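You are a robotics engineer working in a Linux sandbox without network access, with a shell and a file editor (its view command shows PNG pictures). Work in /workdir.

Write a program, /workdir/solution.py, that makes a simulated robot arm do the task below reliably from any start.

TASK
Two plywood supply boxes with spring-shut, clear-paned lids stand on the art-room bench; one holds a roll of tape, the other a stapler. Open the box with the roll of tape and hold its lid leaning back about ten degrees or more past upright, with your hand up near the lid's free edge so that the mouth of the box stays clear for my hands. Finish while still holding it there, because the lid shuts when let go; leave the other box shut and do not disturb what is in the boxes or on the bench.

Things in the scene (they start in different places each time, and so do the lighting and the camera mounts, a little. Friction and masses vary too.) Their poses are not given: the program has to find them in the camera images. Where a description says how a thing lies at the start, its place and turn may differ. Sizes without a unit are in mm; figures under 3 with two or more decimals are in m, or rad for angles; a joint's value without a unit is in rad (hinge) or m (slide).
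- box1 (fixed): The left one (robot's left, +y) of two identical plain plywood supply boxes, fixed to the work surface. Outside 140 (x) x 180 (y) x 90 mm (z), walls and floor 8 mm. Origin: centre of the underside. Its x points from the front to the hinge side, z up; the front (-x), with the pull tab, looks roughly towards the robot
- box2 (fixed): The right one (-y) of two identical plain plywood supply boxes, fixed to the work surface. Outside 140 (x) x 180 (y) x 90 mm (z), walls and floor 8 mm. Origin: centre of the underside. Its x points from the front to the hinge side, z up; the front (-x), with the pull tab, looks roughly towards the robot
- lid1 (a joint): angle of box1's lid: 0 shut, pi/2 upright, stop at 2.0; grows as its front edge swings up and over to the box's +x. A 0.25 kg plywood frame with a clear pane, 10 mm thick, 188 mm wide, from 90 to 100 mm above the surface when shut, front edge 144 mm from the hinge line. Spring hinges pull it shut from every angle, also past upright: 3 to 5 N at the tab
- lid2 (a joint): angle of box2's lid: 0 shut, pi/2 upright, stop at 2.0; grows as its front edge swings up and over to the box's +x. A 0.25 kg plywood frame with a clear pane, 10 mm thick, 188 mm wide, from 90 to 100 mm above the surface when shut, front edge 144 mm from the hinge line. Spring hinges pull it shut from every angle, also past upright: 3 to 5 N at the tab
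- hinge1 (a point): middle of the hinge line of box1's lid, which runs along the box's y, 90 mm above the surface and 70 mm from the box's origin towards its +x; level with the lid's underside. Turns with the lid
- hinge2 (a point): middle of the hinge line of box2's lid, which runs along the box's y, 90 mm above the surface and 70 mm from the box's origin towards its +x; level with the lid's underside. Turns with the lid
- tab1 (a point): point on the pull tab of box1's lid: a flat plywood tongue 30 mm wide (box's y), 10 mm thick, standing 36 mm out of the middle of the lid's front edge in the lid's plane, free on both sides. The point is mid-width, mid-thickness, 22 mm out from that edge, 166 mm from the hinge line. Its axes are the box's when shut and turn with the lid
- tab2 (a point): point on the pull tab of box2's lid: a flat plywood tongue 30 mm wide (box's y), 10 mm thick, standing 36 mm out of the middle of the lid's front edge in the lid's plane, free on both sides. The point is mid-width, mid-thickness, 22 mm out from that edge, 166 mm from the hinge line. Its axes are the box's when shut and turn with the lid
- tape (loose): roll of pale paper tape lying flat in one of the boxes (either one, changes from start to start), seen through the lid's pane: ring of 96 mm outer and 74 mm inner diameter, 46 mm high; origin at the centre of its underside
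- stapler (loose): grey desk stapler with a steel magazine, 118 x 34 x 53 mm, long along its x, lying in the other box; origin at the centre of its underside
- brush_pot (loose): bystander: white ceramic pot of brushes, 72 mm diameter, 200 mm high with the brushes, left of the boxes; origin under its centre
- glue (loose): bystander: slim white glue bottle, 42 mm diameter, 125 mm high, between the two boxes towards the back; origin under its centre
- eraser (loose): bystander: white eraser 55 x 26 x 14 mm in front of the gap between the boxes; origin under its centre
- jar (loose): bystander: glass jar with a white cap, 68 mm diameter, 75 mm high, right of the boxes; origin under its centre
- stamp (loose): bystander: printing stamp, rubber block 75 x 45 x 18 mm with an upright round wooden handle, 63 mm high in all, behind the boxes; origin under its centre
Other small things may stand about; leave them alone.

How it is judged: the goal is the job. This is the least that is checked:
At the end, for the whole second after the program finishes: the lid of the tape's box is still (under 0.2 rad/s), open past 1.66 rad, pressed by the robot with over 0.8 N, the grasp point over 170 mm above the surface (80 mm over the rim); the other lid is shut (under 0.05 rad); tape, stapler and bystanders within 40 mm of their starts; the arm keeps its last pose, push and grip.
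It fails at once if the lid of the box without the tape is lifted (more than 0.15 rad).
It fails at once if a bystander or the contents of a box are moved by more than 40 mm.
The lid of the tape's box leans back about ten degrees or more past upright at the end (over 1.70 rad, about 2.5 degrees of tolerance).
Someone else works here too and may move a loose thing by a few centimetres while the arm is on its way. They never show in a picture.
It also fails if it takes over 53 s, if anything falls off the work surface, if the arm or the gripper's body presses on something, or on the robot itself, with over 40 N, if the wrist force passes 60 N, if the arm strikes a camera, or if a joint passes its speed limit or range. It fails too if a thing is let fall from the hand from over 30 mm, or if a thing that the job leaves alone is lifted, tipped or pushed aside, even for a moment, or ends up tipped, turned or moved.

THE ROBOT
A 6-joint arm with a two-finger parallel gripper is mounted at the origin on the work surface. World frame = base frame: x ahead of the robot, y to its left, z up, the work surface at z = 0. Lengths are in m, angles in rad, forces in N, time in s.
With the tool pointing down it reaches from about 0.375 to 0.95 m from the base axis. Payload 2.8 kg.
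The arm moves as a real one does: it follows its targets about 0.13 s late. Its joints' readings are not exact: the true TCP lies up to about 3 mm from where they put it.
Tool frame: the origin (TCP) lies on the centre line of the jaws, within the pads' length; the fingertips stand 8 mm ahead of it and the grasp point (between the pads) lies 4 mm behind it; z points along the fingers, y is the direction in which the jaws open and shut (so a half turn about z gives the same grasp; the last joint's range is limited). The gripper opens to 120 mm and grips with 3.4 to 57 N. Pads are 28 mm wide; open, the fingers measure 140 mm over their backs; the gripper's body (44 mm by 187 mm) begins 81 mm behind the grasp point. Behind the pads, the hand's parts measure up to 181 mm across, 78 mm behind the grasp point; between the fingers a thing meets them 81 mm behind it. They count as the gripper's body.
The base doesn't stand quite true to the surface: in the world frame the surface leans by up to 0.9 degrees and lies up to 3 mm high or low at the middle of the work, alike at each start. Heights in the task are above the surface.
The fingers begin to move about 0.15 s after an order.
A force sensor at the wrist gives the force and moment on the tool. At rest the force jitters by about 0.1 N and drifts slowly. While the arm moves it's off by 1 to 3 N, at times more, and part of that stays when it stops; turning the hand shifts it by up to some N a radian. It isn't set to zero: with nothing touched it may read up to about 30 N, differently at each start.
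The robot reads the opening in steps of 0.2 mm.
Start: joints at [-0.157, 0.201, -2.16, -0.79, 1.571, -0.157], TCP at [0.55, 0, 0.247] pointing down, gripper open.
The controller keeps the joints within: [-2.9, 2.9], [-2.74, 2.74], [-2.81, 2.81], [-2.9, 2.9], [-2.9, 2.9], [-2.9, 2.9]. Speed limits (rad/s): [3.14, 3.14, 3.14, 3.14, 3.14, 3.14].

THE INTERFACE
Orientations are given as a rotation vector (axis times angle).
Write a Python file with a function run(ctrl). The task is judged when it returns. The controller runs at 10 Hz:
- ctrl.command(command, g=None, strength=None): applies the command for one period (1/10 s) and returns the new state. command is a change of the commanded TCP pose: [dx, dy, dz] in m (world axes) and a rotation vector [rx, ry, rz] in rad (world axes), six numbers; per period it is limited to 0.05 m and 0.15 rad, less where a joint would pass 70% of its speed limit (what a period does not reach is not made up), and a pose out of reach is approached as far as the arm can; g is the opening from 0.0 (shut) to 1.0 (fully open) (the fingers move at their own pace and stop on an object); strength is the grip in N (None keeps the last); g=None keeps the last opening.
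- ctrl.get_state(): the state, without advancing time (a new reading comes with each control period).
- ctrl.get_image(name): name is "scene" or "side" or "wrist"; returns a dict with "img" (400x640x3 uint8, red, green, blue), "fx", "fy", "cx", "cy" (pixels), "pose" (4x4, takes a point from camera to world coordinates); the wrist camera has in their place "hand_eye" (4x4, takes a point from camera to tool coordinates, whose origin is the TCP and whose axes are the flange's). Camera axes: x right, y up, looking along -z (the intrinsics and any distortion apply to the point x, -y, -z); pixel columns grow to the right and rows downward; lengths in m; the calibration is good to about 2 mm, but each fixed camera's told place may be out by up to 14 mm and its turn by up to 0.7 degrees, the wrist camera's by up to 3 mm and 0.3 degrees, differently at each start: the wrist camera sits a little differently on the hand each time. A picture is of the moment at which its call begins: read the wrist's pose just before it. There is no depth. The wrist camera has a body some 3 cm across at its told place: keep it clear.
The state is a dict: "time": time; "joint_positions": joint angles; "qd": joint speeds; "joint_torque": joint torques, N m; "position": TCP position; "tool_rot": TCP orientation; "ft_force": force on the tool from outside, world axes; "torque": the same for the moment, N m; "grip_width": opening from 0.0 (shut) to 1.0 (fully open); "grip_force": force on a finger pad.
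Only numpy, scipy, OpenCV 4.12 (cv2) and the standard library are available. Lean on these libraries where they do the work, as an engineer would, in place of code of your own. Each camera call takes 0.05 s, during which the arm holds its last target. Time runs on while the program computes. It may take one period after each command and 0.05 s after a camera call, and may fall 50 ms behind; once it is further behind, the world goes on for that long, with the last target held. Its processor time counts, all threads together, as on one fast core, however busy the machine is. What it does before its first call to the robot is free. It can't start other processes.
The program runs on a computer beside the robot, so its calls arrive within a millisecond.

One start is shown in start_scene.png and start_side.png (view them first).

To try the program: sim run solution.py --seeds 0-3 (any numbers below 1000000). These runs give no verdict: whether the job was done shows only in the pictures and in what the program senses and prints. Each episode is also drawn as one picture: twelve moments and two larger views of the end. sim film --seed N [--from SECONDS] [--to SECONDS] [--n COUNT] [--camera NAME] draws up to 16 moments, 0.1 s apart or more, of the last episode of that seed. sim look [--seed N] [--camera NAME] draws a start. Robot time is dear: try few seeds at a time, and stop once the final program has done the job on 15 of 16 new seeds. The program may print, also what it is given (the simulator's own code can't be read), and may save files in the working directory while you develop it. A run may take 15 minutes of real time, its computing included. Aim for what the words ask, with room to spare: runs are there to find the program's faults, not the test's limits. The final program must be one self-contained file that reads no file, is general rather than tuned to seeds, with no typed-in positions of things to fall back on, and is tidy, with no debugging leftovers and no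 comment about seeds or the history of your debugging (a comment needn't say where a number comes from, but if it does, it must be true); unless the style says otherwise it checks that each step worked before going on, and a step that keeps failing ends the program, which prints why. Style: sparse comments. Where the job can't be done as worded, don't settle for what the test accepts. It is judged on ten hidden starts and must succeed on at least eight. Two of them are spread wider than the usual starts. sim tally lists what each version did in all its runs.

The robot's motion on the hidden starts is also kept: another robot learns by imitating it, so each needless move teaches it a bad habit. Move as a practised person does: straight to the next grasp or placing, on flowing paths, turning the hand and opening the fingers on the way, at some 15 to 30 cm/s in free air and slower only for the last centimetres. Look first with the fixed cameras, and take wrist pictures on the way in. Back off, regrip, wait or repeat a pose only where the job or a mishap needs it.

View /workdir/start_scene.png

View /workdir/start_side.png

```bash
cd /workdir; ls -la; sim --help; sim run --help; sim look --help; sim film --help; nproc; python3 -V
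```

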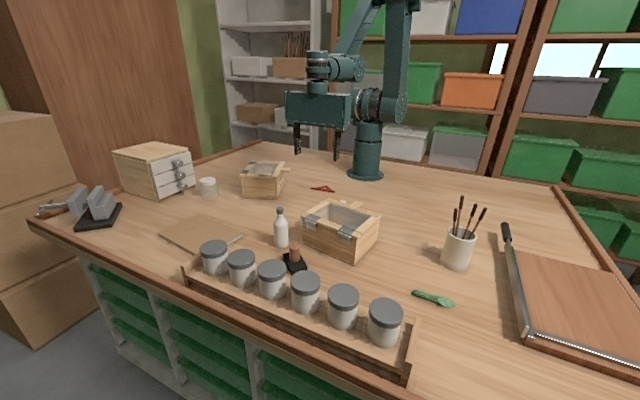

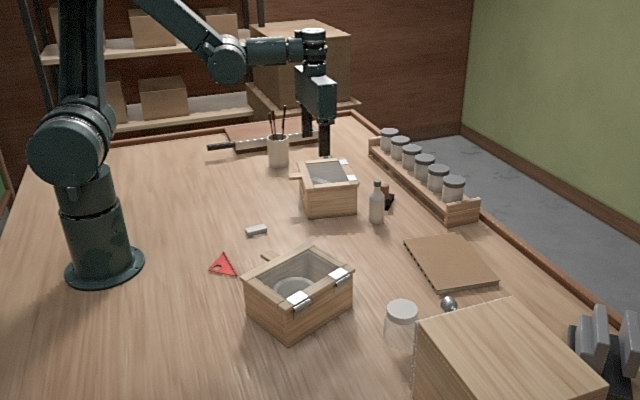

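```text
total 736
drwxr-xr-x  3 agent agent   4096 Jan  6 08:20 .
drwxr-xr-x 23 root  root    4096 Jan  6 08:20 ..
drwxr-xr-x  2 agent agent   4096 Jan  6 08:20 pics
-rw-r--r--  1 agent agent 366139 Jan  1  1970 start_scene.png
-rw-r--r--  1 agent agent 370692 Jan  1  1970 start_side.png
usage: sim [-h] {run,look,film,tally} ...

positional arguments:
  {run,look,film,tally}

options:
  -h, --help            show this help message and exit
usage: sim run [-h] [--seeds SEEDS] [--film] program

positional arguments:
  program

options:
  -h, --help     show this help message and exit
  --seeds SEEDS
  --film
usage: sim look [-h] [--seed SEED] [--camera CAMERA]

options:
  -h, --help       show this help message and exit
  --seed SEED
  --camera CAMERA
usage: sim film [-h] [--seed SEED] [--from START] [--to STOP] [--n N]
                [--camera CAMERA]

options:
  -h, --help       show this help message and exit
  --seed SEED
  --from START
  --to STOP
  --n N
  --camera CAMERA
4
Python 3.13.15
```

```bash
cd /workdir; for s in 0 1 2; do for c in scene side wrist; do sim look --seed $s --camera $c; done; done; ls pics; sim tally; python3 -c "import cv2,scipy,numpy;print(cv2.__version__,scipy.__version__,numpy.__version__)"; python3 -c "import matplotlib"
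```

```text
picture: /workdir/pics/look_1.png
picture: /workdir/pics/look_2.png
picture: /workdir/pics/look_3.png
picture: /workdir/pics/look_4.png
picture: /workdir/pics/look_5.png
picture: /workdir/pics/look_6.png
picture: /workdir/pics/look_7.png
picture: /workdir/pics/look_8.png
picture: /workdir/pics/look_9.png
look_1.png
look_2.png
look_3.png
look_4.png
look_5.png
look_6.png
look_7.png
look_8.png
look_9.png
no runs yet
4.12.0 1.16.1 2.3.5
Traceback (most recent call last):
  File "<string>", line 1, in <module>
    import matplotlib
ModuleNotFoundError: No module named 'matplotlib'
```

```bash
cd /workdir; python3 -c "
import cv2,numpy as np
im=[cv2.imread(f'pics/look_{i}.png') for i in range(1,10)]
print(im[0].shape)
cv2.imwrite('m.png',np.vstack([np.hstack(im[i*3:i*3+3]) for i in range(3)]))"
```

View /workdir/m.png

```text
(400, 640, 3)
```

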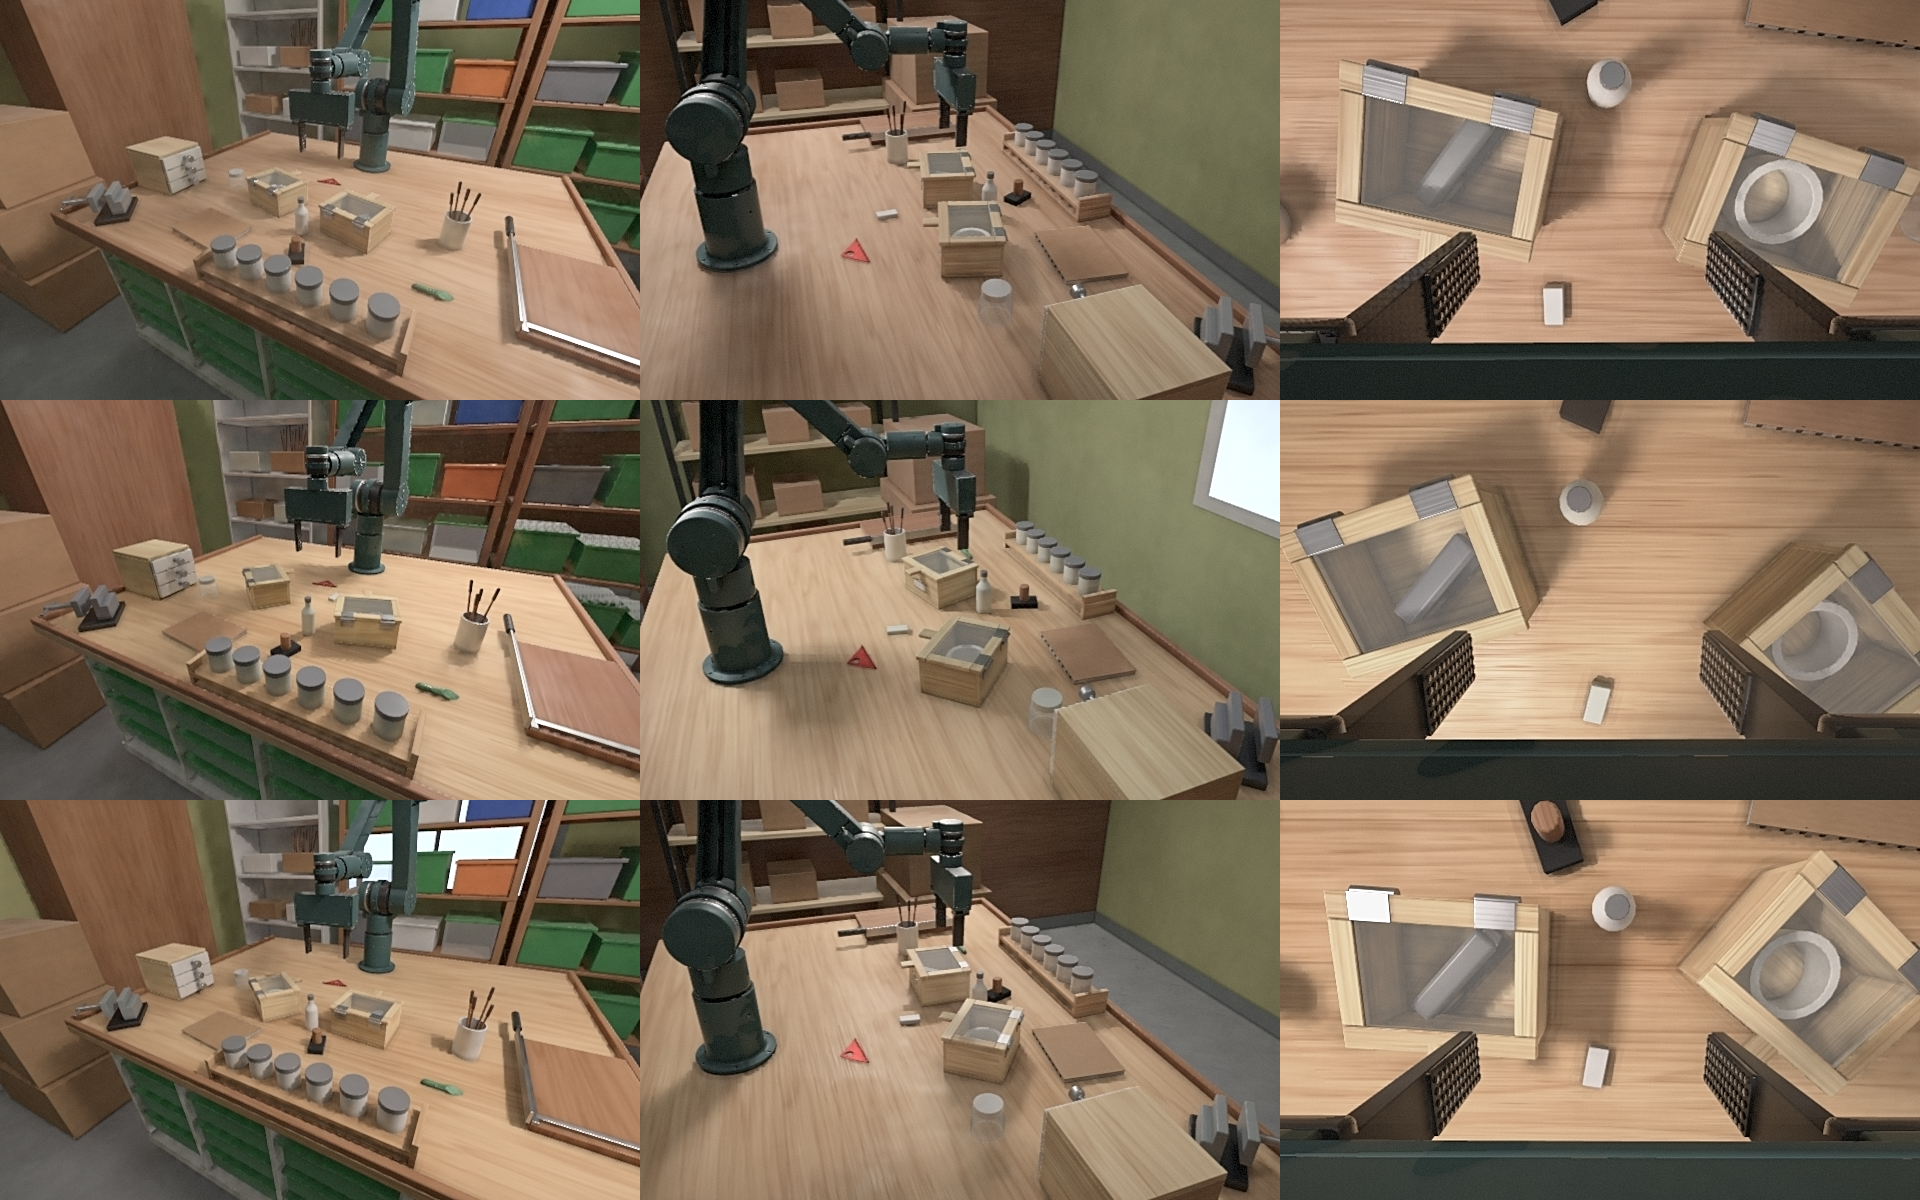

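```bash
cd /workdir; mkdir -p data; cat > probe.py <<'E'
import numpy as np, pickle, time, os
def run(ctrl):
    s=ctrl.get_state()
    d={'state':s}
    for n in ('scene','side','wrist'):
        d[n]=ctrl.get_image(n)
    k=len(os.listdir('/workdir/data'))
    pickle.dump(d,open(f'/workdir/data/p_{time.time_ns()}.pkl','wb'))
    print(s)
    for n in ('scene','side','wrist'):
        print(n,{k:(np.round(v,4).tolist()) for k,v in d[n].items() if k!='img'})
E
time sim run probe.py --seeds 0-1; ls data pics
```

```text
seed 0: ran (1.45 s)
  peaks (forces smoothed over 0.04 s; joint_speed as a share of its limit): {'wrist_N': 0.25, 'joint_speed': 0.0}
  printed:
    {'time': 0.0, 'joint_positions': array([-0.15746132,  0.20094522, -2.16688041, -0.78567596,  1.5707867 ,
           -0.15742643]), 'qd': array([-7.92688460e-05,  2.56204998e-04, -1.23137198e-03,  7.65573593e-04,
           -1.28631025e-04,  8.11311785e-05]), 'joint_torque': array([ 8.62355048e-02, -4.15114831e+01,  1.50863416e+01, -3.84322179e+00,
           -1.08452476e-02,  2.10296147e-02]), 'position': array([0.54573963, 0.00065768, 0.24249328]), 'tool_rot': array([-3.13977267e+00,  5.46861033e-05,  1.76055529e-02]), 'ft_force': array([ 2.61176873,  4.86551605, -8.13989598]), 'torque': array([ 0.09010809, -0.07211216, -0.01315155]), 'grip_force': 0.0, 'grip_width': 1.0005662891405729}
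    scene {'fx': 279.1767, 'fy': 279.1767, 'cx': 319.7407, 'cy': 202.1072, 'pose': [[-0.4613, -0.4363, 0.7725, 1.2748], [0.8872, -0.2342, 0.3975, 0.3727], [0.0075, 0.8688, 0.4951, 0.5428], [0.0, 0.0, 0.0, 1.0]]}
    side {'fx': 523.4511, 'fy': 523.4511, 'cx': 322.8236, 'cy': 188.5864, 'pose': [[0.9436, 0.1376, -0.301, 0.1483], [-0.3307, 0.4278, -0.8412, -1.1901], [0.013, 0.8934, 0.4492, 0.711], [0.0, 0.0, 0.0, 1.0]]}
    wrist {'fx': 324.0871, 'fy': 324.0871, 'cx': 312.8005, 'cy': 204.7916, 'hand_eye': [[0.0001, 0.9722, 0.2343, 0.0646], [1.0, -0.0, -0.0005, 0.0014], [-0.0004, 0.2343, -0.9722, -0.1545], [0.0, 0.0, 0.0, 1.0]]}
seed 1: ran (1.45 s)
  peaks (forces smoothed over 0.04 s; joint_speed as a share of its limit): {'wrist_N': 0.25, 'joint_speed': 0.0}
  printed:
    {'time': 0.0, 'joint_positions': array([-0.15744873,  0.20095675, -2.16689797, -0.7856885 ,  1.57079026,
           -0.15739313]), 'qd': array([-0.00051963,  0.00056663, -0.00113745,  0.0010041 ,  0.00109675,
            0.00063676]), 'joint_torque': array([  0.09763643, -41.58042448,  15.11236246,  -3.8354141 ,
             0.04725134,   0.04895877]), 'position': array([0.54573302, 0.00066644, 0.24248154]), 'tool_rot': array([-3.13976668e+00,  8.72318904e-05,  1.76303906e-02]), 'ft_force': array([ 0.68192572, -4.74845468, -2.10195061]), 'torque': array([-0.00554237,  0.03642612, -0.06875199]), 'grip_force': 0.0, 'grip_width': 1.0005662891405729}
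    scene {'fx': 279.1767, 'fy': 279.1767, 'cx': 319.7407, 'cy': 202.1072, 'pose': [[-0.4335, -0.4285, 0.7927, 1.2815], [0.9011, -0.2101, 0.3793, 0.3536], [0.004, 0.8788, 0.4772, 0.4969], [0.0, 0.0, 0.0, 1.0]]}
    side {'fx': 523.4511, 'fy': 523.4511, 'cx': 322.8236, 'cy': 188.5864, 'pose': [[0.9369, 0.1745, -0.3028, 0.1479], [-0.3491, 0.4285, -0.8334, -1.1766], [-0.0157, 0.8865, 0.4624, 0.7264], [0.0, 0.0, 0.0, 1.0]]}
    wrist {'fx': 324.0871, 'fy': 324.0871, 'cx': 312.8005, 'cy': 204.7916, 'hand_eye': [[0.0001, 0.9722, 0.2343, 0.0646], [1.0, -0.0, -0.0005, 0.0014], [-0.0004, 0.2343, -0.9722, -0.1545], [0.0, 0.0, 0.0, 1.0]]}
2 run
data:
p_1799223733260941879.pkl
p_1799223733288707109.pkl

pics:
look_1.png
look_2.png
look_3.png
look_4.png
look_5.png
look_6.png
look_7.png
look_8.png
look_9.png

real	0m1.433s
user	0m0.018s
sys	0m0.007s
```

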